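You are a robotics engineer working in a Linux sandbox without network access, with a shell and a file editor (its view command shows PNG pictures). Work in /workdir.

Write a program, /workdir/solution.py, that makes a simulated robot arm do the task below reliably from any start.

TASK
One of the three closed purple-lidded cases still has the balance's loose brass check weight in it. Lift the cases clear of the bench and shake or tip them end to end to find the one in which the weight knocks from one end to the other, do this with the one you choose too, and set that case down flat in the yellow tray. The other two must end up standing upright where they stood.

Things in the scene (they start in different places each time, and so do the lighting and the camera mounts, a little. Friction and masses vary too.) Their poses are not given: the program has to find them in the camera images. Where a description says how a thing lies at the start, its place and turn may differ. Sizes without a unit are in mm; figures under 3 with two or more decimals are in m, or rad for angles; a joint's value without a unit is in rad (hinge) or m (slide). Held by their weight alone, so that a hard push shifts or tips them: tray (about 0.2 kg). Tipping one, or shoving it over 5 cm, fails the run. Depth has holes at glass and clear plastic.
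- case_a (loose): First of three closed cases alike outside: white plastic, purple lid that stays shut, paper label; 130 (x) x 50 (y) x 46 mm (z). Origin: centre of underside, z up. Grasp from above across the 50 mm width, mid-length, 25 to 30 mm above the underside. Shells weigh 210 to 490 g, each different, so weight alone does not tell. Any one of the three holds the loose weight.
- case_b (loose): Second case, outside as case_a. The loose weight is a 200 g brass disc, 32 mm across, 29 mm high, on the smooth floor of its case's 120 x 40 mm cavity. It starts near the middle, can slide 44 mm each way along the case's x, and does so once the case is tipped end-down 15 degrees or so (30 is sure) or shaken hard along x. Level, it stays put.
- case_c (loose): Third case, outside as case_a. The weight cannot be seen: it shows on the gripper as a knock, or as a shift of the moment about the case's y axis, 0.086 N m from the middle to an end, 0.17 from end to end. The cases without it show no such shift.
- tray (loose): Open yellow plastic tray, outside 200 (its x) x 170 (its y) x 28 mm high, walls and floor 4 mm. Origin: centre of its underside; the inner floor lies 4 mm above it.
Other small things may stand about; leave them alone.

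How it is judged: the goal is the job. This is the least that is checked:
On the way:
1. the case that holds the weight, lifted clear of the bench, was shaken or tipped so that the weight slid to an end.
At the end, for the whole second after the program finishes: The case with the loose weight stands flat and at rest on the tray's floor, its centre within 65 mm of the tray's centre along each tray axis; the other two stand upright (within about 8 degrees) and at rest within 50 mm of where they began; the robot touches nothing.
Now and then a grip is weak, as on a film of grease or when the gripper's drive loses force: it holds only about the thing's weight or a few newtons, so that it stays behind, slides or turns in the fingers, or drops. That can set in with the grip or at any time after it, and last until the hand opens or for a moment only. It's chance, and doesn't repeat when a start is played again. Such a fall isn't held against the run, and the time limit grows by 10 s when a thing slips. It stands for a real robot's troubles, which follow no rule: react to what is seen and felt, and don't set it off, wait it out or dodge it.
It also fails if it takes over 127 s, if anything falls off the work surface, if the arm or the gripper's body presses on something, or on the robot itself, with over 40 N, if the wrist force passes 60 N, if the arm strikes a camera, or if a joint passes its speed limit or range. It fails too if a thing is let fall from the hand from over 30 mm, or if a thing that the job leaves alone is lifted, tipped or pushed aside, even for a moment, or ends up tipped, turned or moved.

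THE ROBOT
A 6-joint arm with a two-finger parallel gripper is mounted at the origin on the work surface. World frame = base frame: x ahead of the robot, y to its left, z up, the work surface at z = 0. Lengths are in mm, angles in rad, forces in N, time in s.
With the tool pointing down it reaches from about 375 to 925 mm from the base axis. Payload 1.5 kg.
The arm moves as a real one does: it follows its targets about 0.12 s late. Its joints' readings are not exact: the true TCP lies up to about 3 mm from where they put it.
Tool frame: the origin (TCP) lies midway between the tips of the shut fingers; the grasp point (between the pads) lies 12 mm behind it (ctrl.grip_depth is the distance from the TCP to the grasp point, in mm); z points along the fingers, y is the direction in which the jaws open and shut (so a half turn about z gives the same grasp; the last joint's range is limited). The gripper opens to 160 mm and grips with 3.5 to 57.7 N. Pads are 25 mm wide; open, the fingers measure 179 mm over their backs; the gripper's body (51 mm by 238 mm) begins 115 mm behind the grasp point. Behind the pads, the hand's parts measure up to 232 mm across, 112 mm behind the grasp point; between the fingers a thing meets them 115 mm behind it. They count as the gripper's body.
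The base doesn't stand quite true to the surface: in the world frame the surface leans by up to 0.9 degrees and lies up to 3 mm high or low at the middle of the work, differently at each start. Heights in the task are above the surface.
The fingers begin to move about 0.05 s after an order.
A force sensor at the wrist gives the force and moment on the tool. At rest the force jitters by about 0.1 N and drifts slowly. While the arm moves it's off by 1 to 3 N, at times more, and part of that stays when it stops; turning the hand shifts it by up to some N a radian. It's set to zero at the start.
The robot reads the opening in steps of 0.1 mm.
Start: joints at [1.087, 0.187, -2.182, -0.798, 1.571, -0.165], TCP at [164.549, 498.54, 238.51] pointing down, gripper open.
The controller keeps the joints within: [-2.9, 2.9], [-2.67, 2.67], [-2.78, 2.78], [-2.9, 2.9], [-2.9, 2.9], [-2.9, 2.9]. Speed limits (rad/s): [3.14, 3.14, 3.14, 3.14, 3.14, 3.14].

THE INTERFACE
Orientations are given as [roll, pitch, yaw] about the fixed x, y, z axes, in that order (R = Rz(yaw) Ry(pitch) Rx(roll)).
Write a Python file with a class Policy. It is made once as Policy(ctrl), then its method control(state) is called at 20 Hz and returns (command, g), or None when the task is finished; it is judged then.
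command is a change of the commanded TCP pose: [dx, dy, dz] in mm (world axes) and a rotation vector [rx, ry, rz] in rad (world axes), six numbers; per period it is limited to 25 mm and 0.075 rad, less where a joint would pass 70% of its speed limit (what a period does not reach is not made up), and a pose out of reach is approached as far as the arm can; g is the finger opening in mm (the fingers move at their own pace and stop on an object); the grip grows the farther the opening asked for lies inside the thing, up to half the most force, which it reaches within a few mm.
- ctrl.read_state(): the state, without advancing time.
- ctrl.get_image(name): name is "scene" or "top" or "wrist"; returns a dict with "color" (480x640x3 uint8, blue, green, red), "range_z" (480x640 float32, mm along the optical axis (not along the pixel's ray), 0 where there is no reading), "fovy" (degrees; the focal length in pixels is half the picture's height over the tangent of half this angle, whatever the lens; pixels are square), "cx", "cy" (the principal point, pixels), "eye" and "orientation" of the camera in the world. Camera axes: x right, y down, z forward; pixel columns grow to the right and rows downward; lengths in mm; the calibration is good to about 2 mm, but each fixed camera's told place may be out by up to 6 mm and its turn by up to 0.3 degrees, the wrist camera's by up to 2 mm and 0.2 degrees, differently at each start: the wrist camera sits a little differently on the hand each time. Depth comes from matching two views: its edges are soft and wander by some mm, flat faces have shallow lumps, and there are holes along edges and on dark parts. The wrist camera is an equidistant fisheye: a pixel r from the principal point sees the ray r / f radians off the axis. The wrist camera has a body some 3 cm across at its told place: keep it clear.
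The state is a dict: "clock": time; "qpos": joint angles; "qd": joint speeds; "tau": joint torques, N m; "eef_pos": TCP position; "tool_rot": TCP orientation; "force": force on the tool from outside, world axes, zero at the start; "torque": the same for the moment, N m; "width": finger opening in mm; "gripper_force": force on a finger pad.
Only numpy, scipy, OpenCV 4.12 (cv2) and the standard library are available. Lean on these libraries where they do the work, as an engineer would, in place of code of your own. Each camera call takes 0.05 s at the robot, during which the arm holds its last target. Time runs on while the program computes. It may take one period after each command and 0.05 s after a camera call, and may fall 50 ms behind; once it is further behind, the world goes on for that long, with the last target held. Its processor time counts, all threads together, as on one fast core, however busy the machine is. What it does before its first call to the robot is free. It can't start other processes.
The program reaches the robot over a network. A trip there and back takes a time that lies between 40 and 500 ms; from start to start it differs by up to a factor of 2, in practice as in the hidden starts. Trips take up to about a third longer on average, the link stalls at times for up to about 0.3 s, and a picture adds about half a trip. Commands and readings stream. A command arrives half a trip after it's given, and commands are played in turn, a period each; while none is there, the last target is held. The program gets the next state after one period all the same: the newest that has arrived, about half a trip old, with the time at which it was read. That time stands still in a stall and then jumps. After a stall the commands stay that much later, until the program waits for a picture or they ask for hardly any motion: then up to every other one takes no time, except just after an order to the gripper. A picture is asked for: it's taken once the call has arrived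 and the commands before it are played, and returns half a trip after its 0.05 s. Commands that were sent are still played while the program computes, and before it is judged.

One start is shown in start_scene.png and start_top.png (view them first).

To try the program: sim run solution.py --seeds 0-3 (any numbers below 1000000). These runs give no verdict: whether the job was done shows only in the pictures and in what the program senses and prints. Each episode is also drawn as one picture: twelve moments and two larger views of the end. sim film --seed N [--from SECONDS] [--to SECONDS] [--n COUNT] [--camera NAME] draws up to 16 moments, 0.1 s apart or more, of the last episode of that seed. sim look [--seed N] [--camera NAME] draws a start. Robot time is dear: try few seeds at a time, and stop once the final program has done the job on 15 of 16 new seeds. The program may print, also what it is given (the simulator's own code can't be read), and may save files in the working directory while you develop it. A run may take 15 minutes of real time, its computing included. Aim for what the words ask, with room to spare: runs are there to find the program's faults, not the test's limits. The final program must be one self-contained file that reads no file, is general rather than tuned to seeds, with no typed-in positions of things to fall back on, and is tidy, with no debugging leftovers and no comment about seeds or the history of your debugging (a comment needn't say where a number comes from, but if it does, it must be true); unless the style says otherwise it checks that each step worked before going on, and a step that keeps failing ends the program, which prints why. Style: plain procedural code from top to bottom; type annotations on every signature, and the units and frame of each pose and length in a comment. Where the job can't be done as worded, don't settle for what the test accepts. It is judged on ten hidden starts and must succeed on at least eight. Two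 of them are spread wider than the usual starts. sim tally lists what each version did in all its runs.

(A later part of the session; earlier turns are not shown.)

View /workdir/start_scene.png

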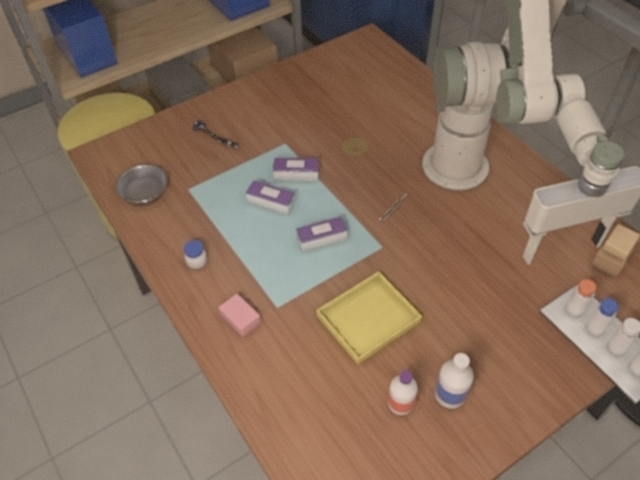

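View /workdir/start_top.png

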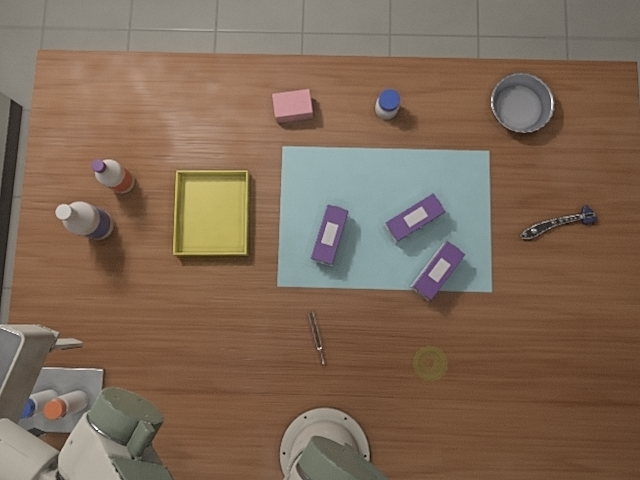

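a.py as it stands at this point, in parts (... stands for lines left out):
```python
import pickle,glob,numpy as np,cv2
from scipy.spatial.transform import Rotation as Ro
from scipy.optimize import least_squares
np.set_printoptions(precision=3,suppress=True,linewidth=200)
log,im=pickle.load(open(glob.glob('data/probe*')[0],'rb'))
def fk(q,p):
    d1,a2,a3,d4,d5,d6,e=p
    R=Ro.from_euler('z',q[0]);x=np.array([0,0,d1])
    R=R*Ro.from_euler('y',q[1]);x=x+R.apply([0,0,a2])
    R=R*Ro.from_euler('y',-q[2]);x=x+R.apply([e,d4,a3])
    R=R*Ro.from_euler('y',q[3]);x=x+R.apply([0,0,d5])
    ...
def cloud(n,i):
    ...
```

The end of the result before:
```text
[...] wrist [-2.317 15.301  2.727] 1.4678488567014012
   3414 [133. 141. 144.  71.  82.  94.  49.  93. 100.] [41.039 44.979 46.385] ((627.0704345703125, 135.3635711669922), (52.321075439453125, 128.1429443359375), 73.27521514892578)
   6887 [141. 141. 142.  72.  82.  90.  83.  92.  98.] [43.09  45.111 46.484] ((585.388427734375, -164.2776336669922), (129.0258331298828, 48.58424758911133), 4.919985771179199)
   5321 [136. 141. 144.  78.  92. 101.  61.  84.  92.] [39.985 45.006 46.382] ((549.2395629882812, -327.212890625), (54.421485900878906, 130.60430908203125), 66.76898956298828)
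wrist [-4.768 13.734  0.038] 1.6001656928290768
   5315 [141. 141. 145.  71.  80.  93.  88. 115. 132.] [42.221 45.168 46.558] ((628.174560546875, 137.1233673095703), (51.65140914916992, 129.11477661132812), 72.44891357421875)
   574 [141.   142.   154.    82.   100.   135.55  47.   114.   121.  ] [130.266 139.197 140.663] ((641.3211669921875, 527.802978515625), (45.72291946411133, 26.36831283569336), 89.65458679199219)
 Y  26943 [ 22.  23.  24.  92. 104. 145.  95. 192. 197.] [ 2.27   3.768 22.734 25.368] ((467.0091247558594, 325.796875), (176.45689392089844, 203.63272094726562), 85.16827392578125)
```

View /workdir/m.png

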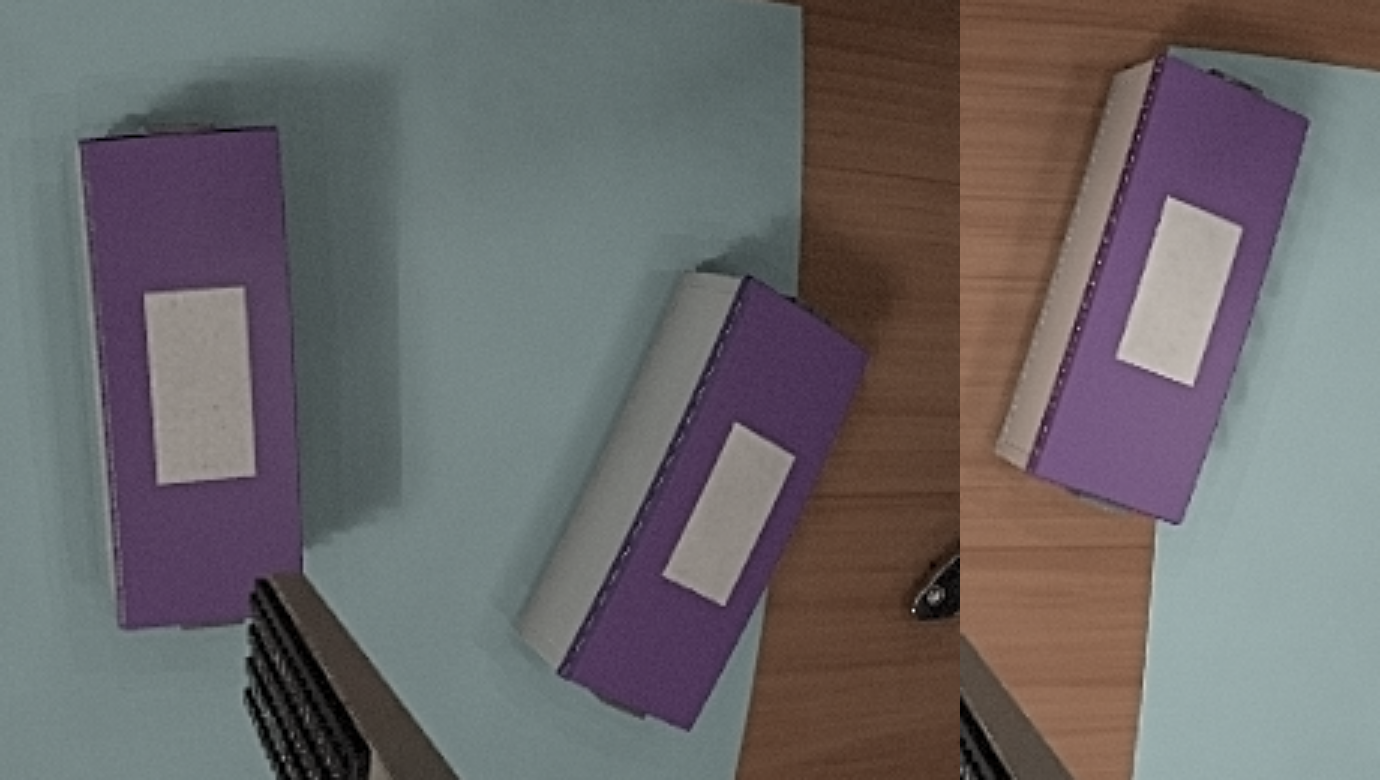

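```bash
cd /workdir; cat > solution.py <<'E'
"""Find the case that holds the loose weight by tipping it, and stand it in the tray.

Each case in turn is lifted and tipped towards one end and then the other. The
moment about its y axis, read with the case level after each tip, changes only
if a weight has slid from end to end. That case goes into the tray; a case
without the weight goes back to where it stood.

Lengths are in mm, angles in rad, forces in N, moments in N m, times in s.
A pose is a 4x4 matrix, in the world frame unless its comment says otherwise.
  hand frame: the tool frame, moved back to the grasp point between the pads
  case frame: origin at the middle of the case, x along it, z out of the lid
  tray frame: origin at the middle of its underside, x along it, z up
  bench frame: the world frame, leant and raised so that the bench is its z = 0
"""
from dataclasses import dataclass, field
from itertools import product
from typing import Any, Generator, Iterator, Optional, TypeVar

import cv2
import numpy as np
from scipy.optimize import least_squares
from scipy.spatial.transform import Rotation, Slerp

T = TypeVar("T")
Array = np.ndarray
Command = tuple[Array, float]  # TCP step (mm and rad, world axes), opening (mm)
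Steps = Generator[Command, None, T]  # yields one command a period

PERIOD = 0.05  # s

# Things
CASE_HALF = np.array([65.0, 25.0, 23.0])  # mm, case frame
LABEL_SIZE = np.array([46.0, 26.0])  # mm, case x and y; in the middle of the lid
TRAY_HALF = np.array([100.0, 85.0])  # mm, tray x and y, outside
TRAY_HEIGHT = 28.0  # mm
TRAY_WALL = 4.0  # mm, walls and floor
PURPLE = ((122, 45, 25), (160, 255, 255))  # HSV bounds
YELLOW = ((18, 80, 50), (40, 255, 255))  # HSV bounds
END_TO_END_MOMENT = 0.17  # N m, about the case's y

# Arm: link lengths in mm, fitted to the robot's joint and TCP readings
SHOULDER_HEIGHT, UPPER_ARM, FOREARM = 339.6, 420.5, 333.9
WRIST_SIDE, WRIST_LINK, WRIST_TO_GRASP = 86.3, 206.5, 263.7
# Joint ranges used in planning, rad: inside the limits and short of folding the arm
JOINT_LOW = np.array([-2.0, -0.8, -2.65, -2.35, 0.6, -2.1])
JOINT_HIGH = np.array([2.0, 1.6, -0.45, 1.2, 2.54, 2.1])

# Hand
BODY_CENTRE = np.array([0.0, 0.0, -162.0])  # mm, hand frame: box round the body
BODY_HALF = np.array([26.0, 119.0, 50.0])  # mm, hand frame
FINGER_THICKNESS = 10.0  # mm
FINGER_GAP = 10.0  # mm from each open pad to the case
SQUEEZE = 8.0  # mm that the opening asked for lies inside the case
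WEAK_GRIP = 15.0  # N on a pad; a sound grip has about twice this
GRASP_ABOVE_MIDDLE = 4.0  # mm, case z

# Motion
TRAVEL_SPEED, NEAR_SPEED, TOUCH_SPEED = 350.0, 120.0, 6.0  # mm/s
TURN_SPEED, JOINT_SPEED = 0.9, 1.5  # rad/s
LOOK_HEIGHT = 140.0  # mm, grasp point above the bench for a wrist picture
TIP_HEIGHT = 50.0  # mm, underside of the level case above the bench while it is tipped
TIP_ANGLE = np.radians(32.0)
CLEARANCE = 20.0  # mm kept from other things
TOUCH_RANGE = 5.0  # mm either side of the expected height in which contact is felt for
TOUCH_FORCE = 3.0  # N
ATTEMPTS = 5  # grasps of one case


class Failed(Exception):
    """The job cannot go on."""


class Slipped(Exception):
    """The case was left behind, moved in the fingers or fell, or the grip went weak."""


@dataclass
class Robot:
    ctrl: Any
    state: dict
    target: Array  # commanded hand pose, world
    opening: float  # commanded opening, mm
    held_width: float = 0.0  # mm between the pads on the held case; 0 when empty


@dataclass
class View:
    hsv: Array  # 480x640x3
    eye: Array  # mm, world
    rays: Array  # 480x640x3, world axes
    points: Array  # 480x640x3, mm, world; NaN where there is no depth


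@dataclass
class Scene:
    bench: Array  # pose of the bench frame, world
    tray: Array  # pose, world
    cases: list[Array]  # poses as last seen, world
    clutter: Array  # Nx3, mm, world: points on all that stands up, but for the cases
    others: list[Array] = field(default_factory=list)  # poses of the cases not in work


# ---------------------------------------------------------------- geometry

def pose(position: Any = (0, 0, 0), rotvec: Any = (0, 0, 0)) -> Array:
    """Pose from a position (mm) and a rotation vector (rad) in the parent frame."""
    result = np.eye(4)
    result[:3, :3] = Rotation.from_rotvec(rotvec).as_matrix()
    result[:3, 3] = position
    return result


def pose_from_axes(position: Array, x_hint: Array, z_axis: Array) -> Array:
    """Pose at a position (mm) with this z axis and its x axis nearest to the hint."""
    y_axis = np.cross(z_axis, x_hint)
    axes = np.column_stack([np.cross(y_axis, z_axis), y_axis, z_axis])
    result = pose(position)
    result[:3, :3] = axes / np.linalg.norm(axes, axis=0)
    return result


def shifted(start: Array, offset: Any) -> Array:
    """The pose moved by an offset (mm, world axes)."""
    return pose(offset) @ start


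def local(frame: Array, points: Array) -> Array:
    """World points (mm) in the given frame (mm)."""
    return (points - frame[:3, 3]) @ frame[:3, :3]


def rotation(of: Array) -> Rotation:
    return Rotation.from_matrix(of[:3, :3])


def gap(a: Array, b: Array) -> tuple[float, float]:
    """Distance (mm) and angle (rad) between two poses in one frame."""
    return (float(np.linalg.norm(a[:3, 3] - b[:3, 3])),
            float((rotation(a).inv() * rotation(b)).magnitude()))


def box_distance(points: Array, half: Array) -> float:
    """Least distance (mm) of points (mm, the box's frame) from a centred box."""
    outside = np.maximum(np.abs(points) - half, 0.0)
    return float(np.linalg.norm(outside, axis=1).min(initial=1e3))


def height(scene: Scene, of: Array) -> float:
    """Height (mm) of a world pose above the bench."""
    return float(local(scene.bench, of[:3, 3])[2])


def at_height(scene: Scene, of: Array, wanted: float) -> Array:
    """The world pose moved up or down to a height (mm) above the bench."""
    return shifted(of, (0, 0, wanted - height(scene, of)))


def is_upright(scene: Scene, case: Array) -> bool:
    """Whether a case (world pose) has its lid up, to within the noise of a lid fit."""
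    return bool(case[:3, 2] @ scene.bench[:3, 2] > np.cos(np.radians(7.0)))


def joints(hand: Array) -> Array:
    """Elbow-up joint angles (rad) for a hand pose (world)."""
    x_axis, y_axis, z_axis, position = hand[:3].T
    wrist = position - WRIST_TO_GRASP * z_axis  # mm, world
    base = np.arctan2(wrist[1], wrist[0]) - np.arcsin(WRIST_SIDE / np.hypot(*wrist[:2]))
    ahead = np.array([np.cos(base), np.sin(base), 0.0])
    side = np.array([-np.sin(base), np.cos(base), 0.0])
    link = np.cross(z_axis, side)
    link /= np.linalg.norm(link)
    forearm_end = wrist - WRIST_LINK * link  # mm, world
    out, up = forearm_end @ ahead, forearm_end[2] - SHOULDER_HEIGHT
    cosine = (out**2 + up**2 - UPPER_ARM**2 - FOREARM**2) / (2 * UPPER_ARM * FOREARM)
    bend = np.arccos(np.clip(cosine, -1.0, 1.0))
    shoulder = np.arctan2(out, up) - np.arctan2(FOREARM * np.sin(bend),
                                                UPPER_ARM + FOREARM * np.cos(bend))
    pitch = np.arctan2(link @ ahead, link[2])
    return np.array([base, shoulder, -bend, pitch - shoulder - bend,
                     np.arccos(z_axis @ side), np.arctan2(-link @ y_axis, link @ x_axis)])


def reachable(*hands: Array) -> bool:
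    """Whether the arm reaches all these hand poses (world) with room to spare."""
    return all(np.all((JOINT_LOW < q) & (q < JOINT_HIGH)) for q in map(joints, hands))


def path(start: Array, end: Array, shares: Array) -> Array:
    """Poses (world) at shares 0..1 of the way, swinging round the base, not across it."""
    ends = np.array([start, end])
    x, y, z = ends[:, :3, 3].T
    bearings = np.arctan2(y, x)
    radius, bearing, level = (np.interp(shares, (0, 1), v) for v in (np.hypot(x, y), bearings, z))
    turns = Rotation.from_euler("z", -bearings[:, None]) * Rotation.from_matrix(ends[:, :3, :3])
    turn = Rotation.from_euler("z", bearing[:, None]) * Slerp((0, 1), turns)(shares)
    poses = np.tile(np.eye(4), (len(shares), 1, 1))
    poses[:, :3, :3] = turn.as_matrix()
    poses[:, :3, 3] = np.column_stack([radius * np.cos(bearing), radius * np.sin(bearing), level])
    return poses


HALF_TURN = pose(rotvec=(0, 0, np.pi))
TOP_GRASP = pose((0, 0, GRASP_ABOVE_MIDDLE), (np.pi, 0, 0))  # hand pose, case frame


# ---------------------------------------------------------------- seeing

def take_view(robot: Robot, camera: str) -> View:
    image = robot.ctrl.get_image(camera)
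    depth = np.where(image["range_z"] > 0, image["range_z"], np.nan)  # mm, camera z
    rows, columns = np.indices(depth.shape)
    focal = depth.shape[0] / 2 / np.tan(np.radians(image["fovy"]) / 2)  # pixels
    x, y = (columns - image["cx"]) / focal, (rows - image["cy"]) / focal
    if camera == "wrist":
        angle = np.maximum(np.hypot(x, y), 1e-9)
        x, y = x * np.tan(angle) / angle, y * np.tan(angle) / angle
    turn = Rotation.from_euler("xyz", image["orientation"]).as_matrix()
    rays = np.dstack([x, y, np.ones_like(x)]) @ turn.T
    eye = np.asarray(image["eye"])
    hsv = cv2.cvtColor(cv2.GaussianBlur(image["color"], (3, 3), 0), cv2.COLOR_BGR2HSV)
    return View(hsv, eye, rays, eye + rays * depth[..., None])


def fit_plane(points: Array) -> Array:
    """Pose (world) whose z = 0 plane fits most of the points (Nx3, mm, world)."""
    points = points[::max(1, len(points) // 1500)]
    middle = np.median(points, axis=0)
    axes = np.linalg.svd(points - middle, full_matrices=False)[2]
    u, v, w = axes @ (points - middle).T
    a, b, c = least_squares(lambda p: p[0] * u + p[1] * v + p[2] - w, np.zeros(3),
                            loss="cauchy", f_scale=2.0).x
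    return pose_from_axes(middle + c * axes[2], axes[0], axes[2] - a * axes[0] - b * axes[1])


def outline_on_plane(view: View, contour: Array, plane: Array) -> Array:
    """Where the rays of a contour's pixels meet a plane: Nx2, mm, the plane's frame."""
    rays = view.rays[contour[:, 0, 1], contour[:, 0, 0]] @ plane[:3, :3]
    eye = local(plane, view.eye)
    return (eye - rays * eye[2] / rays[:, 2:])[:, :2].astype(np.float32)


def filled(view: View, contour: Array) -> Array:
    """Mask of the pixels inside a contour that have a depth."""
    mask = cv2.drawContours(np.zeros(view.hsv.shape[:2], np.uint8), [contour], 0, 1, cv2.FILLED)
    return (mask > 0) & np.isfinite(view.points[..., 2])


def find_bench(view: View) -> Array:
    """Pose of the bench frame (world)."""
    points = view.points[np.abs(view.points[..., 2]) < 25.0]
    plane = fit_plane(points)
    normal = plane[:3, 2] * np.sign(plane[2, 2])
    return pose_from_axes(normal * (normal @ plane[:3, 3]), np.array([1.0, 0, 0]), normal)


def find_cases(view: View) -> list[Array]:
    """Poses (world) of the cases whose labels show, each as a hole in a purple lid."""
    purple = cv2.inRange(view.hsv, *PURPLE)
    contours, tree = cv2.findContours(purple, cv2.RETR_CCOMP, cv2.CHAIN_APPROX_NONE)
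    cases = []
    for index, label in enumerate(contours):
        parent = tree[0, index, 3]
        if parent < 0 or cv2.contourArea(label) < 60:
            continue
        on_label = view.points[filled(view, label)]
        if len(on_label) < 20:
            continue
        on_lid = view.points[filled(view, cv2.convexHull(contours[parent]))]
        near = np.linalg.norm(on_lid - np.median(on_label, axis=0), axis=1) < CASE_HALF[0] - 10
        if near.sum() < 20:
            continue
        lid = fit_plane(on_lid[near])
        if local(lid, view.eye)[2] < 0:
            lid = lid @ pose(rotvec=(np.pi, 0, 0))
        m = cv2.moments(outline_on_plane(view, label, lid))
        if m["m00"] == 0:
            continue
        spread = np.array([[m["mu20"], m["mu11"]], [m["mu11"], m["mu02"]]]) / m["m00"]
        variances, axes = np.linalg.eigh(spread)
        size = np.sqrt(12 * np.abs(variances[::-1]))  # mm, of a rectangle with this spread
        if np.all(np.abs(size - LABEL_SIZE) < 9.0):
            middle = (m["m10"] / m["m00"], m["m01"] / m["m00"], -CASE_HALF[2])  # mm, lid frame
            cases.append(lid @ pose(middle, (0, 0, np.arctan2(axes[1, 1], axes[0, 1]))))
    return cases


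def find_tray(view: View, bench: Array) -> Optional[Array]:
    """Pose of the tray (world), from the outline of its rim."""
    yellow = cv2.inRange(view.hsv, *YELLOW)
    yellow[np.abs(local(bench, view.points)[..., 2]) > 2 * TRAY_HEIGHT] = 0
    yellow = cv2.morphologyEx(yellow, cv2.MORPH_OPEN, np.ones((5, 5), np.uint8))
    contours = cv2.findContours(yellow, cv2.RETR_EXTERNAL, cv2.CHAIN_APPROX_NONE)[0]
    rim = bench @ pose((0, 0, TRAY_HEIGHT))
    for contour in sorted(contours, key=cv2.contourArea, reverse=True)[:3]:
        middle, size, degrees = cv2.minAreaRect(outline_on_plane(view, contour, rim))
        if np.all(np.abs(np.sort(size)[::-1] - 2 * TRAY_HALF) < 22.0):
            yaw = np.radians(degrees if size[0] > size[1] else degrees + 90)
            return bench @ pose((*middle, 0), (0, 0, yaw))
    return None


def find_clutter(view: View, bench: Array, cases: list[Array], hand: Array) -> Array:
    """Points (Nx3, mm, world) on what stands on the bench, but for the cases and robot."""
    heights = local(bench, view.points)[..., 2]
    raised = ((heights > 12.0) & (heights < 300.0)).astype(np.uint8)
    points = view.points[cv2.morphologyEx(raised, cv2.MORPH_OPEN, np.ones((2, 2), np.uint8)) > 0]
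    points = points[np.isfinite(points[:, 2])]
    keep = np.hypot(*points[:, :2].T) > 200.0
    keep &= np.hypot(*(points - hand[:3, 3])[:, :2].T) > BODY_HALF[1] + CLEARANCE
    for case in cases:
        keep &= np.any(np.abs(local(case, points)[:, :2]) > CASE_HALF[:2] + 12.0, axis=1)
    return points[keep][::2]


def levelled(bench: Array, case: Array) -> Array:
    """A case's pose (world) with its lid made parallel to the bench."""
    return pose_from_axes(case[:3, 3], case[:3, 0], bench[:3, 2])


def survey(robot: Robot) -> Scene:
    for _ in range(3):
        view = take_view(robot, "top")
        bench = find_bench(view)
        tray = find_tray(view, bench)
        cases = [levelled(bench, case) for case in find_cases(view)]
        if tray is not None and len(cases) == 3:
            cases.sort(key=lambda case: gap(case, tray)[0])
            return Scene(bench, tray, cases, find_clutter(view, bench, cases, robot.target))
    raise Failed(f"the top camera shows {len(cases)} cases and {'no' if tray is None else 'a'} tray")


def held_case(robot: Robot, view: View) -> Optional[Array]:
    """Pose of the case between the pads (hand frame), or None if its label doesn't show."""
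    for case in find_cases(view):
        seen = np.linalg.inv(hand_pose(robot)) @ case
        if abs(seen[1, 3]) < 10.0 and np.linalg.norm(seen[:3, 3]) < CASE_HALF[0]:
            # The pads leave it free only to slide in the hand's x-z plane and turn about y.
            pitch = np.arctan2(-seen[0, 2], -seen[2, 2])
            return pose((seen[0, 3], 0, seen[2, 3]), (0, pitch, 0)) @ pose(rotvec=(np.pi, 0, 0))
    return None


def resting_on_support(view: View, case: Array) -> Array:
    """An upright case pose (world), moved up or down onto the surface seen round it."""
    points = local(case, view.points[::2, ::2].reshape(-1, 3)) + (0, 0, CASE_HALF[2])
    near = np.all(np.abs(points) < (CASE_HALF[0] + 15, CASE_HALF[1] + 35, 12.0), axis=1)
    if near.sum() < 50:
        raise Failed("the surface under the case doesn't show")
    return case @ pose((0, 0, np.median(points[near, 2])))


# ---------------------------------------------------------------- planning

def obstacles(scene: Scene) -> Array:
    """Points (Nx3, mm, world) on the clutter, the tray's rim and the other cases."""
    grid = np.array(list(product(np.linspace(-1, 1, 14), np.linspace(-1, 1, 6), (1,))))
    lids = [grid * CASE_HALF @ case[:3, :3].T + case[:3, 3] for case in scene.others]
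    return np.vstack([scene.clutter, *lids])


def passing_height(scene: Scene, start: Array, end: Array, radius: float, hanging: float) -> float:
    """Height of the grasp point (mm above the bench) that clears all between two poses.

    What hangs from the hand reaches `radius` (mm) out from and `hanging` (mm) below it.
    """
    points = obstacles(scene)
    way = path(start, end, np.linspace(0, 1, 25))[:, :2, 3]
    distances = np.linalg.norm(points[:, None, :2] - way, axis=2).min(axis=1)
    heights = local(scene.bench, points)[:, 2]
    under_load = heights[distances < radius + CLEARANCE].max(initial=0.0)
    under_body = heights[distances < BODY_HALF[1] + CLEARANCE].max(initial=0.0)
    return CLEARANCE + max(under_load + hanging, under_body + BODY_CENTRE[2] + BODY_HALF[2])


def nearest_turn(robot: Robot, hand: Array) -> Array:
    """Of a hand pose (world) and its half turn, the reachable one nearer the present."""
    options = [option for option in (hand, hand @ HALF_TURN) if reachable(option)]
    if not options:
        raise Failed(f"the point {hand[:3, 3].round()} is out of reach")
    return min(options, key=lambda option: abs(joints(option)[5] - joints(robot.target)[5]))


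def plan_tipping(scene: Scene, hand: Array) -> Array:
    """Level hand pose (world) near this one with room and reach to tip the case."""
    points = obstacles(scene)
    points = points[np.linalg.norm(points - hand[:3, 3], axis=1) < 450.0]
    hand = at_height(scene, hand, TIP_HEIGHT + CASE_HALF[2] + GRASP_ABOVE_MIDDLE)
    offsets = np.arange(-180.0, 181.0, 30.0)  # mm, world x and y
    moves = np.array(list(product(offsets, offsets, np.radians(np.arange(-90, 91, 30)))))
    efforts = np.hypot(moves[:, 0], moves[:, 1]) + 70.0 * np.abs(moves[:, 2])
    for dx, dy, yaw in moves[np.argsort(efforts)]:
        spot = shifted(hand, (dx, dy, 0)) @ pose(rotvec=(0, 0, yaw))
        if box_distance(local(spot, points)[:, :2], CASE_HALF[:2]) < CLEARANCE:
            continue
        tipped = [spot @ pose(rotvec=(0, sign * TIP_ANGLE, 0)) for sign in (-1, 1)]
        if reachable(*tipped) and all(body_clearance(h, points) > CLEARANCE for h in tipped):
            return spot
    raise Failed("there is no room to tip the case")


def body_clearance(hand: Array, points: Array) -> float:
    """Distance (mm) from the gripper's body at a hand pose (world) to points (mm, world)."""
    return box_distance(local(hand, points) - BODY_CENTRE, BODY_HALF)


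def plan_tray_place(scene: Scene) -> Array:
    """Case pose (world) in the tray that keeps farthest from its walls and from clutter."""
    points = scene.clutter[np.linalg.norm(scene.clutter - scene.tray[:3, 3], axis=1) < 350.0]
    fingers = CASE_HALF[1] + FINGER_GAP + FINGER_THICKNESS  # mm, case y
    corners = np.array([(*CASE_HALF[:2], 0), (13, fingers, 0)])
    corners = np.vstack([corners * (sx, sy, 1) for sx, sy in product((-1, 1), repeat=2)])
    best, best_room = scene.tray, -np.inf
    for x, y, yaw in product((0, -10, 10), (0, -10, 10, -20, 20), np.radians(np.arange(0, 180, 15))):
        place = pose((x, y, TRAY_WALL + CASE_HALF[2]), (0, 0, yaw))  # tray frame
        outline = corners @ place[:3, :3].T + place[:3, 3]
        to_walls = np.min(TRAY_HALF - TRAY_WALL - np.abs(outline[:, :2]))
        room = min(to_walls, body_clearance(scene.tray @ place @ TOP_GRASP, points) - 5.0)
        if room > best_room + 0.5:
            best, best_room = scene.tray @ place, room
    return best


# ---------------------------------------------------------------- moving

def hand_pose(robot: Robot) -> Array:
    """The hand's measured pose (world)."""
    turn = Rotation.from_euler("xyz", robot.state["tool_rot"]).as_rotvec()
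    return pose(robot.state["eef_pos"], turn) @ pose((0, 0, -robot.ctrl.grip_depth))


def step(robot: Robot, hand: Array) -> Steps[None]:
    """Command a hand pose (world) for one period, then check the grip if there is one."""
    to_tcp = np.array([0, 0, robot.ctrl.grip_depth, 1])  # mm, hand frame
    shift = ((hand - robot.target) @ to_tcp)[:3]
    turn = (rotation(hand) * rotation(robot.target).inv()).as_rotvec()
    robot.target = hand
    yield np.concatenate([shift, turn]), robot.opening
    if robot.held_width and robot.state["width"] < robot.held_width - SQUEEZE / 2:
        raise Slipped("the case is out of the fingers")


def wait(robot: Robot, duration: float) -> Steps[list[dict]]:
    """Hold still for a time (s) on the robot's clock; returns the states read."""
    states = []
    until = robot.state["clock"] + duration
    while robot.state["clock"] < until:
        yield from step(robot, robot.target)
        states.append(robot.state)
    return states


def settle(robot: Robot) -> Steps[bool]:
    """Wait until the arm reports rest at its target; False if it doesn't get there."""
    until = robot.state["clock"] + 2.0
    while robot.state["clock"] < until:
        distance, angle = gap(hand_pose(robot), robot.target)
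        if distance < 2.0 and angle < 0.01 and np.abs(robot.state["qd"]).max() < 0.02:
            return True
        yield from step(robot, robot.target)
    return False


def glide(robot: Robot, goal: Array, speed: float) -> Steps[None]:
    """Send a smooth move to a hand pose (world) at up to `speed` (mm/s)."""
    samples = path(robot.target, goal, np.linspace(0, 1, 11))
    length = np.linalg.norm(np.diff(samples[:, :3, 3], axis=0), axis=1).sum()  # mm
    sweep = 10 * np.abs(np.diff([joints(sample) for sample in samples], axis=0)).max()  # rad
    angle = gap(robot.target, goal)[1]
    if length < 0.1 and angle < 0.001:
        return
    duration = np.pi / 2 * max(length / speed, angle / TURN_SPEED, sweep / JOINT_SPEED)
    count = int(np.ceil(max(duration, np.sqrt(length / 250.0)) / PERIOD))
    shares = (1 - np.cos(np.linspace(0, np.pi, count + 1)[1:])) / 2
    for hand in path(robot.target, goal, shares):
        yield from step(robot, hand)


def move(robot: Robot, goal: Array, speed: float) -> Steps[None]:
    """Move to a hand pose (world) at up to `speed` (mm/s) and check that the arm is there."""
    for _ in range(2):
        yield from glide(robot, goal, speed)
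        if (yield from settle(robot)):
            return
        robot.target = hand_pose(robot)
    raise Failed(f"the arm doesn't get to {goal[:3, 3].round()}")


def travel(robot: Robot, scene: Scene, goal: Array, radius: float, hanging: float) -> Steps[None]:
    """Go up, across and down to a hand pose (world); sizes (mm) as in passing_height."""
    if gap(robot.target, goal)[0] > 1.0 or gap(robot.target, goal)[1] > 0.01:
        clear = passing_height(scene, robot.target, goal, radius, hanging)
        for waypoint in (robot.target, goal):
            raised = at_height(scene, waypoint, max(clear, height(scene, waypoint)))
            yield from glide(robot, raised, TRAVEL_SPEED)
    yield from move(robot, goal, NEAR_SPEED)


def carry(robot: Robot, scene: Scene, goal: Array) -> Steps[None]:
    """Take the held case over to a hand pose (world)."""
    yield from travel(robot, scene, goal, np.hypot(*CASE_HALF[:2]),
                      CASE_HALF[2] + GRASP_ABOVE_MIDDLE)


def lower_to_contact(robot: Robot, depth: float) -> Steps[bool]:
    """Lower the hand by up to `depth` (mm) until something bears on it; True if so."""
    free = np.mean([state["force"][2] for state in (yield from wait(robot, 0.15))])  # N
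    for _ in range(int(depth / TOUCH_SPEED / PERIOD)):
        yield from step(robot, shifted(robot.target, (0, 0, -TOUCH_SPEED * PERIOD)))
        if robot.state["force"][2] > free + TOUCH_FORCE:
            # The commands ran on while the reading travelled: take that back.
            back = hand_pose(robot)[2, 3] - robot.target[2, 3]  # mm, world z
            yield from step(robot, shifted(robot.target, (0, 0, max(back, 0.0))))
            return True
    return any(s["force"][2] > free + TOUCH_FORCE for s in (yield from wait(robot, 0.8)))


def open_hand(robot: Robot, opening: float) -> Steps[None]:
    """Open the fingers to a width (mm)."""
    robot.held_width, robot.opening = 0.0, opening
    until = robot.state["clock"] + 3.0
    while robot.state["width"] < opening - 2.0:
        if robot.state["clock"] > until:
            raise Failed("the fingers don't open")
        yield from step(robot, robot.target)


def close_hand(robot: Robot, width: float) -> Steps[None]:
    """Grip a case of this width (mm)."""
    robot.opening = width - SQUEEZE
    until = robot.state["clock"] + 2.5
    while robot.state["clock"] < until and robot.state["width"] > width + 3.0:
        yield from step(robot, robot.target)
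    yield from wait(robot, 0.4)
    if abs(robot.state["width"] - width) > 3.0:
        raise Slipped(f"the fingers shut to {robot.state['width']:.0f} mm")
    robot.held_width = robot.state["width"]


# ---------------------------------------------------------------- the job

def look_for_case(robot: Robot, scene: Scene, expected: Array) -> Steps[Array]:
    """Pose (world) of the case in work, seen from above its expected pose (world)."""
    hover = at_height(scene, levelled(scene.bench, expected) @ TOP_GRASP, LOOK_HEIGHT)
    yield from travel(robot, scene, nearest_turn(robot, hover), 50.0, robot.ctrl.grip_depth)
    cases = [case for case in find_cases(take_view(robot, "wrist"))
             if all(gap(case, other)[0] > 35.0 for other in scene.others)]
    if not cases:
        raise Failed("the case doesn't show")
    case = min(cases, key=lambda case: gap(case, expected)[0])
    return levelled(scene.bench, case) if is_upright(scene, case) else case


def pick_up(robot: Robot, scene: Scene, case: Array) -> Steps[None]:
    """Grip a case (world pose) across its middle and lift it clear."""
    grasp = nearest_turn(robot, case @ TOP_GRASP)
    yield from open_hand(robot, 2 * (CASE_HALF[1] + FINGER_GAP))
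    yield from glide(robot, grasp @ pose((0, 0, -50)), TRAVEL_SPEED)
    yield from move(robot, grasp, NEAR_SPEED)
    yield from close_hand(robot, 2 * CASE_HALF[1])
    yield from move(robot, shifted(grasp, (0, 0, TIP_HEIGHT)), NEAR_SPEED)


def check_hold(robot: Robot, view: View, expected: Array) -> Array:
    """The case's pose (hand frame), if it still lies as expected (hand frame)."""
    held = held_case(robot, view)
    if held is None:
        raise Slipped("the case doesn't show between the fingers")
    distance, angle = gap(held, expected)
    print("  hold", held[:3, 3].round(1), round(distance, 1), round(np.degrees(angle), 1))
    if distance > 6.0 or angle > np.radians(6.0):
        raise Slipped(f"the case moved {distance:.0f} mm and {angle:.2f} rad in the fingers")
    if robot.state["gripper_force"] < WEAK_GRIP:
        raise Slipped("the grip is weak")
    return held


def tip_and_weigh(robot: Robot, level: Array, angle: float) -> Steps[float]:
    """Tip about the hand's y (rad), return to `level` (world); the moment about y (N m)."""
    yield from glide(robot, level @ pose(rotvec=(0, angle, 0)), NEAR_SPEED)
    for _ in range(int(0.5 / PERIOD)):
        yield from step(robot, robot.target)
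    yield from move(robot, level, NEAR_SPEED)
    states = yield from wait(robot, 0.4)
    return float(np.mean([state["torque"] for state in states], axis=0) @ level[:3, 1])


def holds_weight(robot: Robot, scene: Scene, held: Array) -> Steps[bool]:
    """Tip the held case (pose in the hand frame) end to end; True if a weight slides."""
    level = plan_tipping(scene, robot.target)
    yield from carry(robot, scene, level)
    before = yield from tip_and_weigh(robot, level, -TIP_ANGLE)
    for sign in (1, -1, 1):
        after = yield from tip_and_weigh(robot, level, sign * TIP_ANGLE)
        check_hold(robot, take_view(robot, "wrist"), held)
        shift = sign * (after - before)  # N m, positive towards the end last lowered
        print(f"the moment shifted by {shift:.3f} N m")
        if abs(shift) < 0.35 * END_TO_END_MOMENT:
            return False
        if abs(shift - END_TO_END_MOMENT) < 0.35 * END_TO_END_MOMENT:
            return True
        before = after
    raise Slipped("the moment shows neither a sliding weight nor none")


def put_down(robot: Robot, scene: Scene, place: Array, held: Array) -> Steps[None]:
    """Stand the held case (pose in the hand frame) at an upright pose (world); let go."""
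    hand = nearest_turn(robot, place @ TOP_GRASP)
    place = hand @ np.linalg.inv(TOP_GRASP)
    yield from carry(robot, scene, shifted(hand, (0, 0, TIP_HEIGHT)))
    view = take_view(robot, "wrist")
    hand = resting_on_support(view, place) @ np.linalg.inv(check_hold(robot, view, held))
    yield from move(robot, shifted(hand, (0, 0, TOUCH_RANGE)), NEAR_SPEED / 2)
    touched = yield from lower_to_contact(robot, 2 * TOUCH_RANGE)
    print("  touch", touched, round(robot.target[2, 3] - hand[2, 3], 1))
    if not touched:
        raise Slipped("the case met nothing where it should stand")
    yield from release(robot)


def release(robot: Robot) -> Steps[None]:
    """Open the fingers and draw them back off the case."""
    yield from open_hand(robot, 2 * (CASE_HALF[1] + FINGER_GAP))
    yield from glide(robot, robot.target @ pose((0, 0, -55)), TRAVEL_SPEED)


def recover(robot: Robot, scene: Scene) -> Steps[None]:
    """After a slip, get the hand empty and clear, lowering the case if it's still held."""
    try:
        yield from wait(robot, 0.3)
        if robot.held_width:
            yield from settle(robot)
            yield from lower_to_contact(robot, height(scene, robot.target) - CASE_HALF[2])
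    except Slipped as slip:
        print(slip)
    yield from release(robot)


def is_in_place(scene: Scene, case: Array, place: Array) -> bool:
    """Whether a case stands flat at a place (both world poses)."""
    offset = np.abs(local(place, case[:3, 3]))  # mm
    return is_upright(scene, case) and bool(np.all(offset < (20.0, 20.0, 10.0)))


def sort_case(robot: Robot, scene: Scene, index: int) -> Steps[bool]:
    """Test one case and stand it in the tray (True) or where it stood (False)."""
    scene.others = scene.cases[:index] + scene.cases[index + 1:]
    case = place = yield from look_for_case(robot, scene, scene.cases[index])
    has_weight = None
    for _ in range(ATTEMPTS):
        try:
            yield from pick_up(robot, scene, case)
            held = check_hold(robot, take_view(robot, "wrist"), np.linalg.inv(TOP_GRASP))
            if has_weight is None:
                has_weight = yield from holds_weight(robot, scene, held)
                if has_weight:
                    place = plan_tray_place(scene)
            yield from put_down(robot, scene, place, held)
        except Slipped as slip:
            print(f"{robot.state['clock']:.1f} s: {slip}")
            yield from recover(robot, scene)
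        case = yield from look_for_case(robot, scene, robot.target)
        scene.cases[index] = case
        print("  off", local(place, case[:3, 3]).round(1))
        if has_weight is not None and is_in_place(scene, case, place):
            return has_weight
    raise Failed(f"a case is not in its place after {ATTEMPTS} grasps")


def do_job(robot: Robot) -> Steps[None]:
    try:
        scene = survey(robot)
        robot.opening = 2 * (CASE_HALF[1] + FINGER_GAP)
        for index in range(len(scene.cases)):
            if (yield from sort_case(robot, scene, index)):
                print("the case with the weight stands in the tray")
                return
        raise Failed("no case showed a sliding weight")
    except Failed as failure:
        print(f"stopped: {failure}")


class Policy:
    def __init__(self, ctrl: Any) -> None:
        state = ctrl.read_state()
        self.robot = Robot(ctrl, state, np.eye(4), state["width"])
        self.robot.target = hand_pose(self.robot)
        self.steps: Iterator[Command] = do_job(self.robot)

    def control(self, state: dict) -> Optional[Command]:
        self.robot.state = state
        return next(self.steps, None)
E
cat > harness.txt <<'E'

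import pickle as _pk, time as _t
_P=Policy
class _C:
    def __init__(s,c): s.c=c; s.grip_depth=c.grip_depth; s.im=[]
    def read_state(s): return s.c.read_state()
    def get_image(s,n):
        i=s.c.get_image(n); s.im.append((n,i,s.c.read_state())); return i
class Policy(_P):
    def __init__(s,c):
        s.c=_C(c); super().__init__(s.c); s.log=[]; s.name=f'data/run_{int(_t.time()*1000)%10**9}.pkl'; print(s.name)
    def control(s,st):
        try: r=super().control(st)
        except Exception:
            import traceback; print(traceback.format_exc()); r=None
        g=s.steps; names=[]
        while g is not None and getattr(g,'gi_frame',None) is not None: names.append(g.gi_code.co_name); g=g.gi_yieldfrom
        s.log.append((st,s.robot.target.copy(),s.robot.opening,'/'.join(names[2:-1])))
        if r is None: _pk.dump((s.log,s.c.im),open(s.name,'wb'))
        return r
E
cat > t.py <<'E'
import pickle,glob,numpy as np,time
from solution import *
np.set_printoptions(precision=2,suppress=True,linewidth=200)
log,im=pickle.load(open(glob.glob('data/probe*')[0],'rb'))
class C:
    grip_depth=11.5
    def get_image(s,n): return s.i
c=C();r=Robot(c,log[0],np.eye(4),160)
for s in log[::40]:
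    r.state=s;print(joints(hand_pose(r))-s['qpos'])
r.state=log[0];r.target=hand_pose(r);c.i=im[0][1];t=time.time();sc=survey(r);print(time.time()-t,sc.tray,len(sc.clutter))
for k in (0,1,5,6,7):
    c.i=im[k][1];v=take_view(r,im[k][0]);print(k)
    for x in find_cases(v):print(x[:3,3],x[:3,2],np.degrees(np.arctan2(x[1,0],x[0,0]))%180)
for i in range(3):
    sc.others=sc.cases[:i]+sc.cases[i+1:];h=nearest_turn(r,sc.cases[i]@TOP_GRASP);t=time.time();p=plan_tipping(sc,h);print(gap(p,h),time.time()-t)
t=time.time();print(plan_tray_place(sc),time.time()-t)
E
python3 t.py
```

```text
[ 0.  0. -0. -0. -0.  0.]
[ 0.  0. -0. -0.  0.  0.]
[ 0.  0. -0. -0. -0.  0.]
[ 0.    0.   -0.   -0.   -0.01  0.  ]
[ 0.    0.   -0.   -0.   -0.01  0.  ]
[ 0.    0.   -0.   -0.    0.01  0.  ]
0.4509148597717285 [[ -1.    -0.09   0.   477.96]
 [  0.09  -1.    -0.01 324.89]
 [  0.    -0.01   1.     4.87]
 [  0.     0.     0.     1.  ]] 3967
0
[ 553.31 -329.95   21.15] [ 0.01 -0.01  1.  ] 155.66542190720048
[ 591.07 -163.86   23.52] [ 0.   -0.12  0.99] 3.0033499473791023
[634.69 135.16  24.25] [0.05 0.03 1.  ] 163.68379958775435
1
5
[ 548.68 -327.03   20.  ] [ 0.01 -0.    1.  ] 156.71769509011477
[ 585.14 -163.9    22.49] [-0.   -0.01  1.  ] 5.077496663568186
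[626.04 137.72  26.88] [-0.   -0.03  1.  ] 163.66240747001203
6
[ 548.47 -327.43   19.92] [ 0.01 -0.01  1.  ] 156.72796626232895
[ 584.94 -164.33   22.4 ] [ 0.   -0.01  1.  ] 4.879738506217742
[625.73 137.38  26.77] [-0.   -0.02  1.  ] 162.65570633523447
7
[626.97 137.17  23.92] [ 0.   -0.01  1.  ] 163.00620979828773
(51.72226369322648, 0.0) 0.003056764602661133
(57.9248367491141, 0.0) 0.002634286880493164
(58.578306701946126, 0.0) 0.002114534378051758
[[ -0.99   0.17   0.   477.97]
 [ -0.17  -0.99  -0.01 324.62]
 [ -0.    -0.01   1.    31.87]
 [  0.     0.     0.     1.  ]] 0.025820016860961914
```

```bash
cd /workdir; sed -i 's/np.arccos(z_axis @ side)/np.arccos(-z_axis @ side)/' solution.py; cat solution.py harness.txt > dev.py; time sim run dev.py --seeds 0-1
```

```text
seed 0: ran (56.18 s, 1.25 s of it while the program computed)
  peaks (forces smoothed over 0.04 s; joint_speed as a share of its limit): {'wrist_N': 15.87, 'joint_speed': 0.46}
  printed:
    data/run_216805549.pkl
      hold [-0.4  0.   4.4] 0.5 0.2
      hold [-0.4  0.   4.4] 0.0 0.0
    the moment shifted by 0.023 N m
      hold [-0.4  0.   4.5] 0.1 0.0
      touch True -0.7
      off [2.1 1.6 0. ]
      hold [-0.2  0.   4.2] 0.3 0.1
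      hold [-0.8  0.   4.4] 0.5 0.0
    the moment shifted by 0.170 N m
      hold [-1.  0.  4.] 0.8 0.1
      touch True 0.3
      off [-3.1 -1.4 -1. ]
    the case with the weight stands in the tray
seed 1: ran (86.38 s, 1.32 s of it while the program computed)
  peaks (forces smoothed over 0.04 s; joint_speed as a share of its limit): {'wrist_N': 30.38, 'joint_speed': 0.46}
  printed:
    data/run_216805558.pkl
      hold [-0.3  0.   4.6] 0.7 0.1
      hold [-0.1  0.   4.4] 0.3 0.0
    the moment shifted by -0.000 N m
      hold [-0.1  0.   4.4] 0.3 0.1
      touch True -0.9
      off [3.4 1.4 0. ]
      hold [0.6 0.  4.3] 0.7 0.0
      hold [-0.5  0.   4.5] 1.1 0.0
    the moment shifted by -0.005 N m
      hold [-0.4  0.   4.6] 1.0 0.0
      touch True -4.9
      off [2.7 1.4 0. ]
      hold [-0.4  0.   4.8] 0.9 0.0
      hold [-0.9  0.   4.9] 0.5 0.0
    the moment shifted by 0.179 N m
      hold [-1.1  0.   4.4] 0.8 0.0
      touch True 0.3
      off [ 2.9  3.  -2.7]
    the case with the weight stands in the tray
seed 0 drawn, picture: /workdir/pics/film_3_0.png
seed 1 drawn, picture: /workdir/pics/film_3_1.png
2 run

real	1m49.075s
user	0m0.048s
sys	0m0.103s
```

View /workdir/pics/film_3_1.png

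```bash
cd /workdir; cat > tl.py <<'E'
import pickle,sys,numpy as np,itertools
from scipy.spatial.transform import Rotation as Ro
np.set_printoptions(precision=2,suppress=True,linewidth=200)
log,im=pickle.load(open(sys.argv[1],'rb'))
if len(sys.argv)==2:
  for k,g in itertools.groupby(log,key=lambda l:l[3]):
    g=list(g);F=np.array([l[0]['force'] for l in g]);gf=[l[0]['gripper_force'] for l in g];w=[l[0]['width'] for l in g]
    print(f"{g[0][0]['clock']:.2f} n={len(g)} {k[-60:]} Fz {F[:,2].min():.1f}..{F[:,2].max():.1f} gf {min(gf):.0f}..{max(gf):.0f} w {min(w):.1f}..{max(w):.1f}")
else:
  for s,t,o,n in log:
    if float(sys.argv[2])<s['clock']<float(sys.argv[3]):
        R=Ro.from_euler('xyz',s['tool_rot']).as_matrix();p=s['eef_pos']-11.5*R[:,2]
        print(f"{s['clock']:.2f} tz {t[2,3]:.1f} z {p[2]:.1f} tilt {np.degrees(np.arcsin(R[2,0])):.1f}",s['force'],f"My {s['torque']@R[:,1]:.3f} w {s['width']:.1f} gf {s['gripper_force']:.1f}",n[-35:])
E
python3 tl.py data/run_216805558.pkl
```

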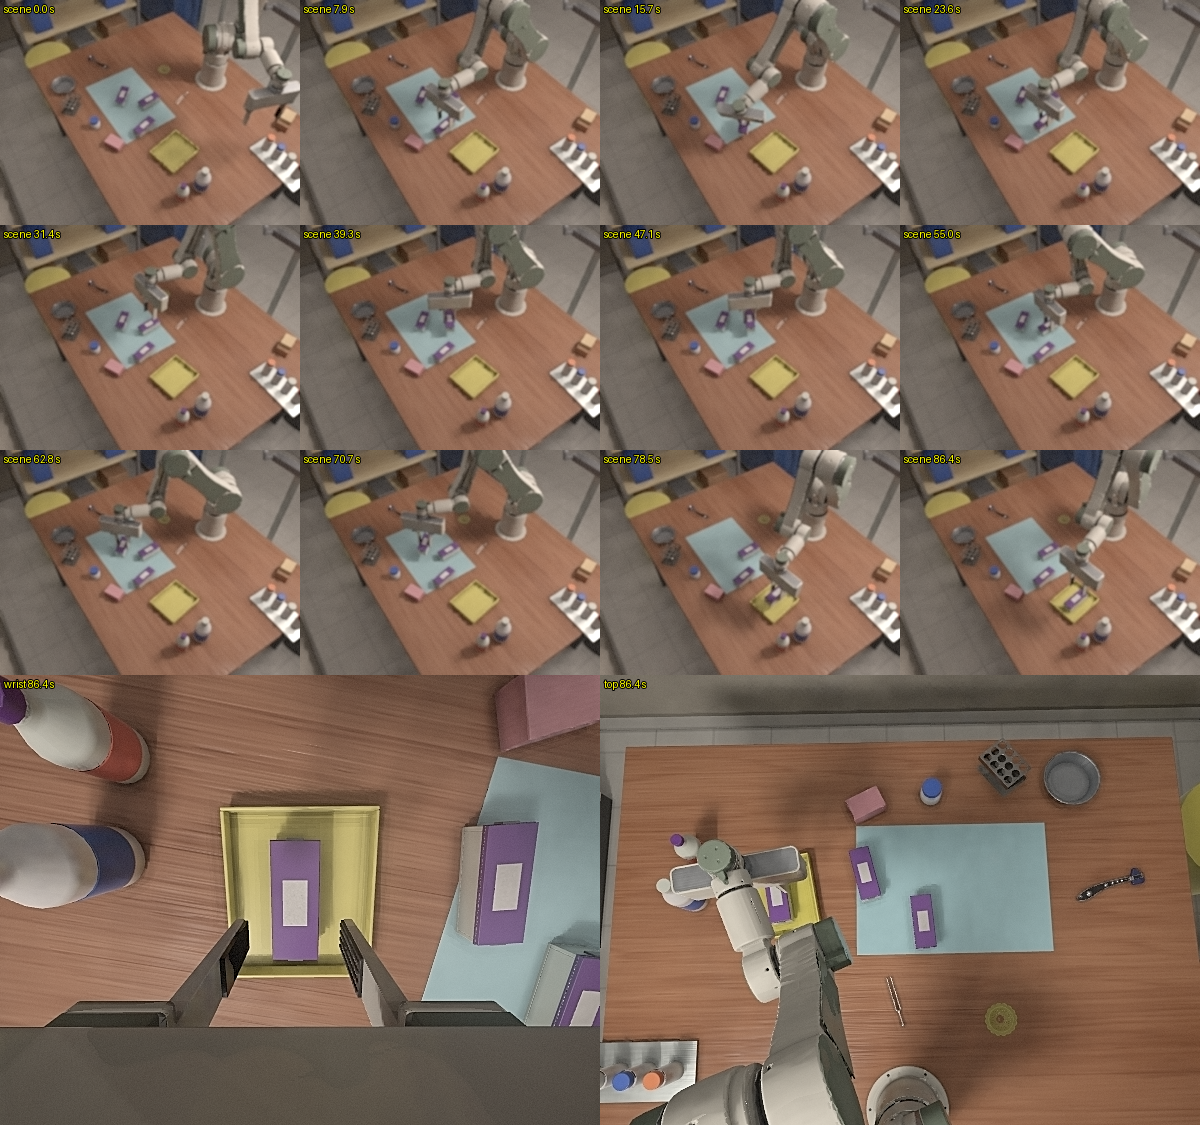

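```text
0.00 n=54 look_for_case/travel/glide Fz -0.8..1.0 gf 0..0 w 69.9..160.0
3.24 n=5 look_for_case/travel/move/glide Fz -1.0..-0.2 gf 0..0 w 69.9..69.9
3.52 n=40 look_for_case/travel/move/settle Fz -1.7..1.3 gf 0..0 w 69.9..69.9
5.53 n=4 look_for_case/travel/move/glide Fz -0.1..0.1 gf 0..0 w 69.9..69.9
5.71 n=10 look_for_case/travel/move/settle Fz -0.6..0.5 gf 0..0 w 69.9..69.9
6.22 n=11 pick_up/glide Fz -0.4..0.6 gf 0..0 w 69.9..69.9
7.48 n=14 pick_up/move/glide Fz -1.6..2.1 gf 0..0 w 69.9..69.9
8.17 n=12 pick_up/move/settle Fz -1.1..0.8 gf 0..0 w 69.9..69.9
8.79 n=12 pick_up/close_hand Fz -0.2..0.3 gf 0..0 w 57.4..69.9
9.36 n=8 pick_up/close_hand/wait Fz -0.1..0.9 gf 29..29 w 49.8..49.8
9.78 n=14 pick_up/move/glide Fz -4.0..0.3 gf 29..29 w 49.8..49.8
10.47 n=13 pick_up/move/settle Fz -4.0..-1.4 gf 29..29 w 49.8..49.8
11.11 n=19 holds_weight/carry/travel/glide Fz -3.1..-2.2 gf 29..29 w 49.8..49.8
12.74 n=12 holds_weight/carry/travel/move/settle Fz -2.8..-2.0 gf 29..29 w 49.8..49.8
13.33 n=20 holds_weight/tip_and_weigh/glide Fz -3.1..-1.6 gf 29..29 w 49.8..49.8
14.33 n=10 holds_weight/tip_and_weigh Fz -3.7..0.2 gf 29..29 w 49.8..49.8
14.81 n=20 holds_weight/tip_and_weigh/move/glide Fz -3.7..-2.1 gf 29..29 w 49.8..49.8
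15.83 n=15 holds_weight/tip_and_weigh/move/settle Fz -2.8..-2.2 gf 29..29 w 49.8..49.8
16.58 n=8 holds_weight/tip_and_weigh/wait Fz -2.7..-2.2 gf 29..29 w 49.8..49.8
16.99 n=20 holds_weight/tip_and_weigh/glide Fz -3.1..-2.1 gf 29..29 w 49.8..49.8
17.91 n=10 holds_weight/tip_and_weigh Fz -3.6..-2.5 gf 29..29 w 49.8..49.8
18.49 n=20 holds_weight/tip_and_weigh/move/glide Fz -3.9..-2.0 gf 29..29 w 49.8..49.8
19.49 n=15 holds_weight/tip_and_weigh/move/settle Fz -4.5..-1.8 gf 29..29 w 49.8..49.8
20.20 n=7 holds_weight/tip_and_weigh/wait Fz -3.0..-2.2 gf 29..29 w 49.8..49.8
20.60 n=19 put_down/carry/travel/glide Fz -2.8..-2.0 gf 29..29 w 49.8..49.8
22.17 n=13 put_down/carry/travel/move/settle Fz -2.8..-2.2 gf 29..29 w 49.8..49.8
22.84 n=23 put_down/move/glide Fz -2.9..-1.8 gf 29..29 w 49.8..49.8
24.65 n=10 put_down/move/settle Fz -3.0..-2.6 gf 29..29 w 49.8..49.8
25.14 n=3 put_down/lower_to_contact/wait Fz -2.4..-2.2 gf 29..29 w 49.8..49.8
25.30 n=34 put_down/lower_to_contact Fz -2.8..4.2 gf 29..29 w 49.8..49.8
26.98 n=14 put_down/release/open_hand Fz -1.1..20.0 gf 0..29 w 49.8..64.6
27.69 n=10 put_down/release/glide Fz -0.1..0.6 gf 0..0 w 68.7..69.9
28.20 n=10 look_for_case/travel/glide Fz -1.8..1.4 gf 0..0 w 69.9..69.9
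28.66 n=14 look_for_case/travel/move/settle Fz -2.0..1.7 gf 0..0 w 69.9..69.9
29.37 n=18 look_for_case/travel/glide Fz -0.3..0.6 gf 0..0 w 69.9..69.9
30.98 n=12 look_for_case/travel/move/settle Fz -1.3..0.8 gf 0..0 w 69.9..69.9
31.52 n=11 pick_up/glide Fz -0.4..1.1 gf 0..0 w 69.9..69.9
32.84 n=14 pick_up/move/glide Fz -1.4..2.1 gf 0..0 w 69.9..69.9
33.54 n=12 pick_up/move/settle Fz -1.8..1.4 gf 0..0 w 69.9..69.9
34.17 n=11 pick_up/close_hand Fz -0.0..0.4 gf 0..0 w 60.3..69.9
34.73 n=9 pick_up/close_hand/wait Fz 0.2..1.0 gf 29..29 w 49.8..49.8
35.12 n=14 pick_up/move/glide Fz -4.2..4.1 gf 29..29 w 49.8..49.8
35.79 n=12 pick_up/move/settle Fz -4.3..-1.8 gf 29..29 w 49.8..49.8
36.47 n=37 holds_weight/carry/travel/glide Fz -3.4..-2.3 gf 29..29 w 49.8..49.8
38.92 n=15 holds_weight/carry/travel/move/settle Fz -3.0..-2.7 gf 29..29 w 49.8..49.8
39.79 n=20 holds_weight/tip_and_weigh/glide Fz -3.0..-2.2 gf 29..29 w 49.8..49.8
40.74 n=10 holds_weight/tip_and_weigh Fz -3.0..-1.8 gf 29..29 w 49.8..49.8
41.28 n=20 holds_weight/tip_and_weigh/move/glide Fz -3.1..-2.0 gf 29..29 w 49.8..49.8
42.27 n=13 holds_weight/tip_and_weigh/move/settle Fz -3.1..-1.8 gf 29..29 w 49.8..49.8
42.93 n=9 holds_weight/tip_and_weigh/wait Fz -2.8..-2.6 gf 29..29 w 49.8..49.8
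43.36 n=20 holds_weight/tip_and_weigh/glide Fz -4.4..-2.3 gf 29..29 w 49.8..49.8
44.38 n=10 holds_weight/tip_and_weigh Fz -3.8..-1.8 gf 29..29 w 49.8..49.8
44.85 n=20 holds_weight/tip_and_weigh/move/glide Fz -3.5..-2.7 gf 29..29 w 49.8..49.8
45.81 n=13 holds_weight/tip_and_weigh/move/settle Fz -2.9..-2.4 gf 29..29 w 49.8..49.8
46.54 n=9 holds_weight/tip_and_weigh/wait Fz -2.9..-2.5 gf 29..29 w 49.8..49.8
46.97 n=37 put_down/carry/travel/glide Fz -3.2..-2.2 gf 29..29 w 49.8..49.8
49.48 n=11 put_down/carry/travel/move/settle Fz -3.4..-2.4 gf 29..29 w 49.8..49.8
50.08 n=23 put_down/move/glide Fz -2.8..-1.9 gf 29..29 w 49.8..49.8
51.92 n=10 put_down/move/settle Fz -3.0..-2.6 gf 29..29 w 49.8..49.8
52.45 n=5 put_down/lower_to_contact/wait Fz -2.7..-2.3 gf 29..29 w 49.8..49.8
52.62 n=33 put_down/lower_to_contact Fz -2.8..-2.1 gf 29..29 w 49.8..49.8
54.33 n=16 put_down/lower_to_contact/wait Fz -0.9..30.4 gf 29..29 w 49.8..49.8
55.16 n=12 put_down/release/open_hand Fz -2.3..28.9 gf 0..29 w 49.8..59.4
55.73 n=10 put_down/release/glide Fz 0.0..0.4 gf 0..0 w 68.5..69.9
56.25 n=10 look_for_case/travel/glide Fz -1.8..1.6 gf 0..0 w 69.9..69.9
56.74 n=14 look_for_case/travel/move/settle Fz -1.9..1.9 gf 0..0 w 69.9..69.9
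57.45 n=23 look_for_case/travel/glide Fz -0.6..0.8 gf 0..0 w 69.9..69.9
59.15 n=13 look_for_case/travel/move/settle Fz -0.4..1.0 gf 0..0 w 69.9..69.9
59.87 n=11 pick_up/glide Fz -0.2..0.4 gf 0..0 w 69.9..69.9
61.02 n=14 pick_up/move/glide Fz -1.7..1.9 gf 0..0 w 69.9..69.9
61.72 n=11 pick_up/move/settle Fz -1.1..0.8 gf 0..0 w 69.9..69.9
62.27 n=11 pick_up/close_hand Fz -0.2..0.3 gf 0..0 w 59.0..69.9
62.83 n=9 pick_up/close_hand/wait Fz 0.1..3.0 gf 29..29 w 49.8..49.8
63.23 n=14 pick_up/move/glide Fz -6.0..4.6 gf 29..29 w 49.8..49.8
63.98 n=13 pick_up/move/settle Fz -7.8..-4.0 gf 29..29 w 49.8..49.8
64.62 n=12 holds_weight/carry/travel/glide Fz -7.4..-5.3 gf 29..29 w 49.8..49.8
65.91 n=5 holds_weight/carry/travel/move/glide Fz -7.2..-2.9 gf 29..29 w 49.8..49.8
66.13 n=14 holds_weight/carry/travel/move/settle Fz -7.8..-3.0 gf 29..29 w 49.8..49.8
66.87 n=20 holds_weight/tip_and_weigh/glide Fz -6.0..-4.9 gf 29..29 w 49.8..49.8
67.87 n=10 holds_weight/tip_and_weigh Fz -12.6..-4.2 gf 29..29 w 49.8..49.8
68.37 n=20 holds_weight/tip_and_weigh/move/glide Fz -5.6..-4.8 gf 29..29 w 49.8..49.8
69.33 n=13 holds_weight/tip_and_weigh/move/settle Fz -5.7..-4.9 gf 29..29 w 49.8..49.8
70.01 n=9 holds_weight/tip_and_weigh/wait Fz -5.4..-5.2 gf 29..29 w 49.8..49.8
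70.42 n=20 holds_weight/tip_and_weigh/glide Fz -5.8..-5.0 gf 29..29 w 49.8..49.8
71.41 n=10 holds_weight/tip_and_weigh Fz -6.2..-4.7 gf 29..29 w 49.8..49.8
71.95 n=20 holds_weight/tip_and_weigh/move/glide Fz -6.8..-5.2 gf 29..29 w 49.8..49.8
72.92 n=13 holds_weight/tip_and_weigh/move/settle Fz -5.8..-4.6 gf 29..29 w 49.8..49.8
73.59 n=8 holds_weight/tip_and_weigh/wait Fz -5.6..-5.3 gf 29..29 w 49.8..49.8
74.02 n=47 put_down/carry/travel/glide Fz -7.6..-2.6 gf 29..29 w 49.8..49.8
77.08 n=5 put_down/carry/travel/move/glide Fz -5.6..-4.4 gf 29..29 w 49.8..49.8
77.35 n=13 put_down/carry/travel/move/settle Fz -6.8..-3.9 gf 29..29 w 49.8..49.8
77.99 n=25 put_down/move/glide Fz -5.8..-4.5 gf 29..29 w 49.8..49.8
79.81 n=9 put_down/move/settle Fz -5.7..-5.0 gf 29..29 w 49.8..49.8
80.28 n=3 put_down/lower_to_contact/wait Fz -5.6..-5.2 gf 29..29 w 49.8..49.8
80.43 n=27 put_down/lower_to_contact Fz -5.5..0.1 gf 29..29 w 49.8..49.8
81.79 n=12 put_down/release/open_hand Fz -0.9..14.4 gf 0..29 w 49.8..58.1
82.39 n=10 put_down/release/glide Fz -0.1..0.5 gf 0..0 w 68.5..69.9
82.88 n=10 look_for_case/travel/glide Fz -2.7..1.3 gf 0..0 w 69.9..69.9
83.38 n=15 look_for_case/travel/move/settle Fz -1.9..2.0 gf 0..0 w 69.9..69.9
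84.12 n=1  Fz 0.2..0.2 gf 0..0 w 69.9..69.9
```

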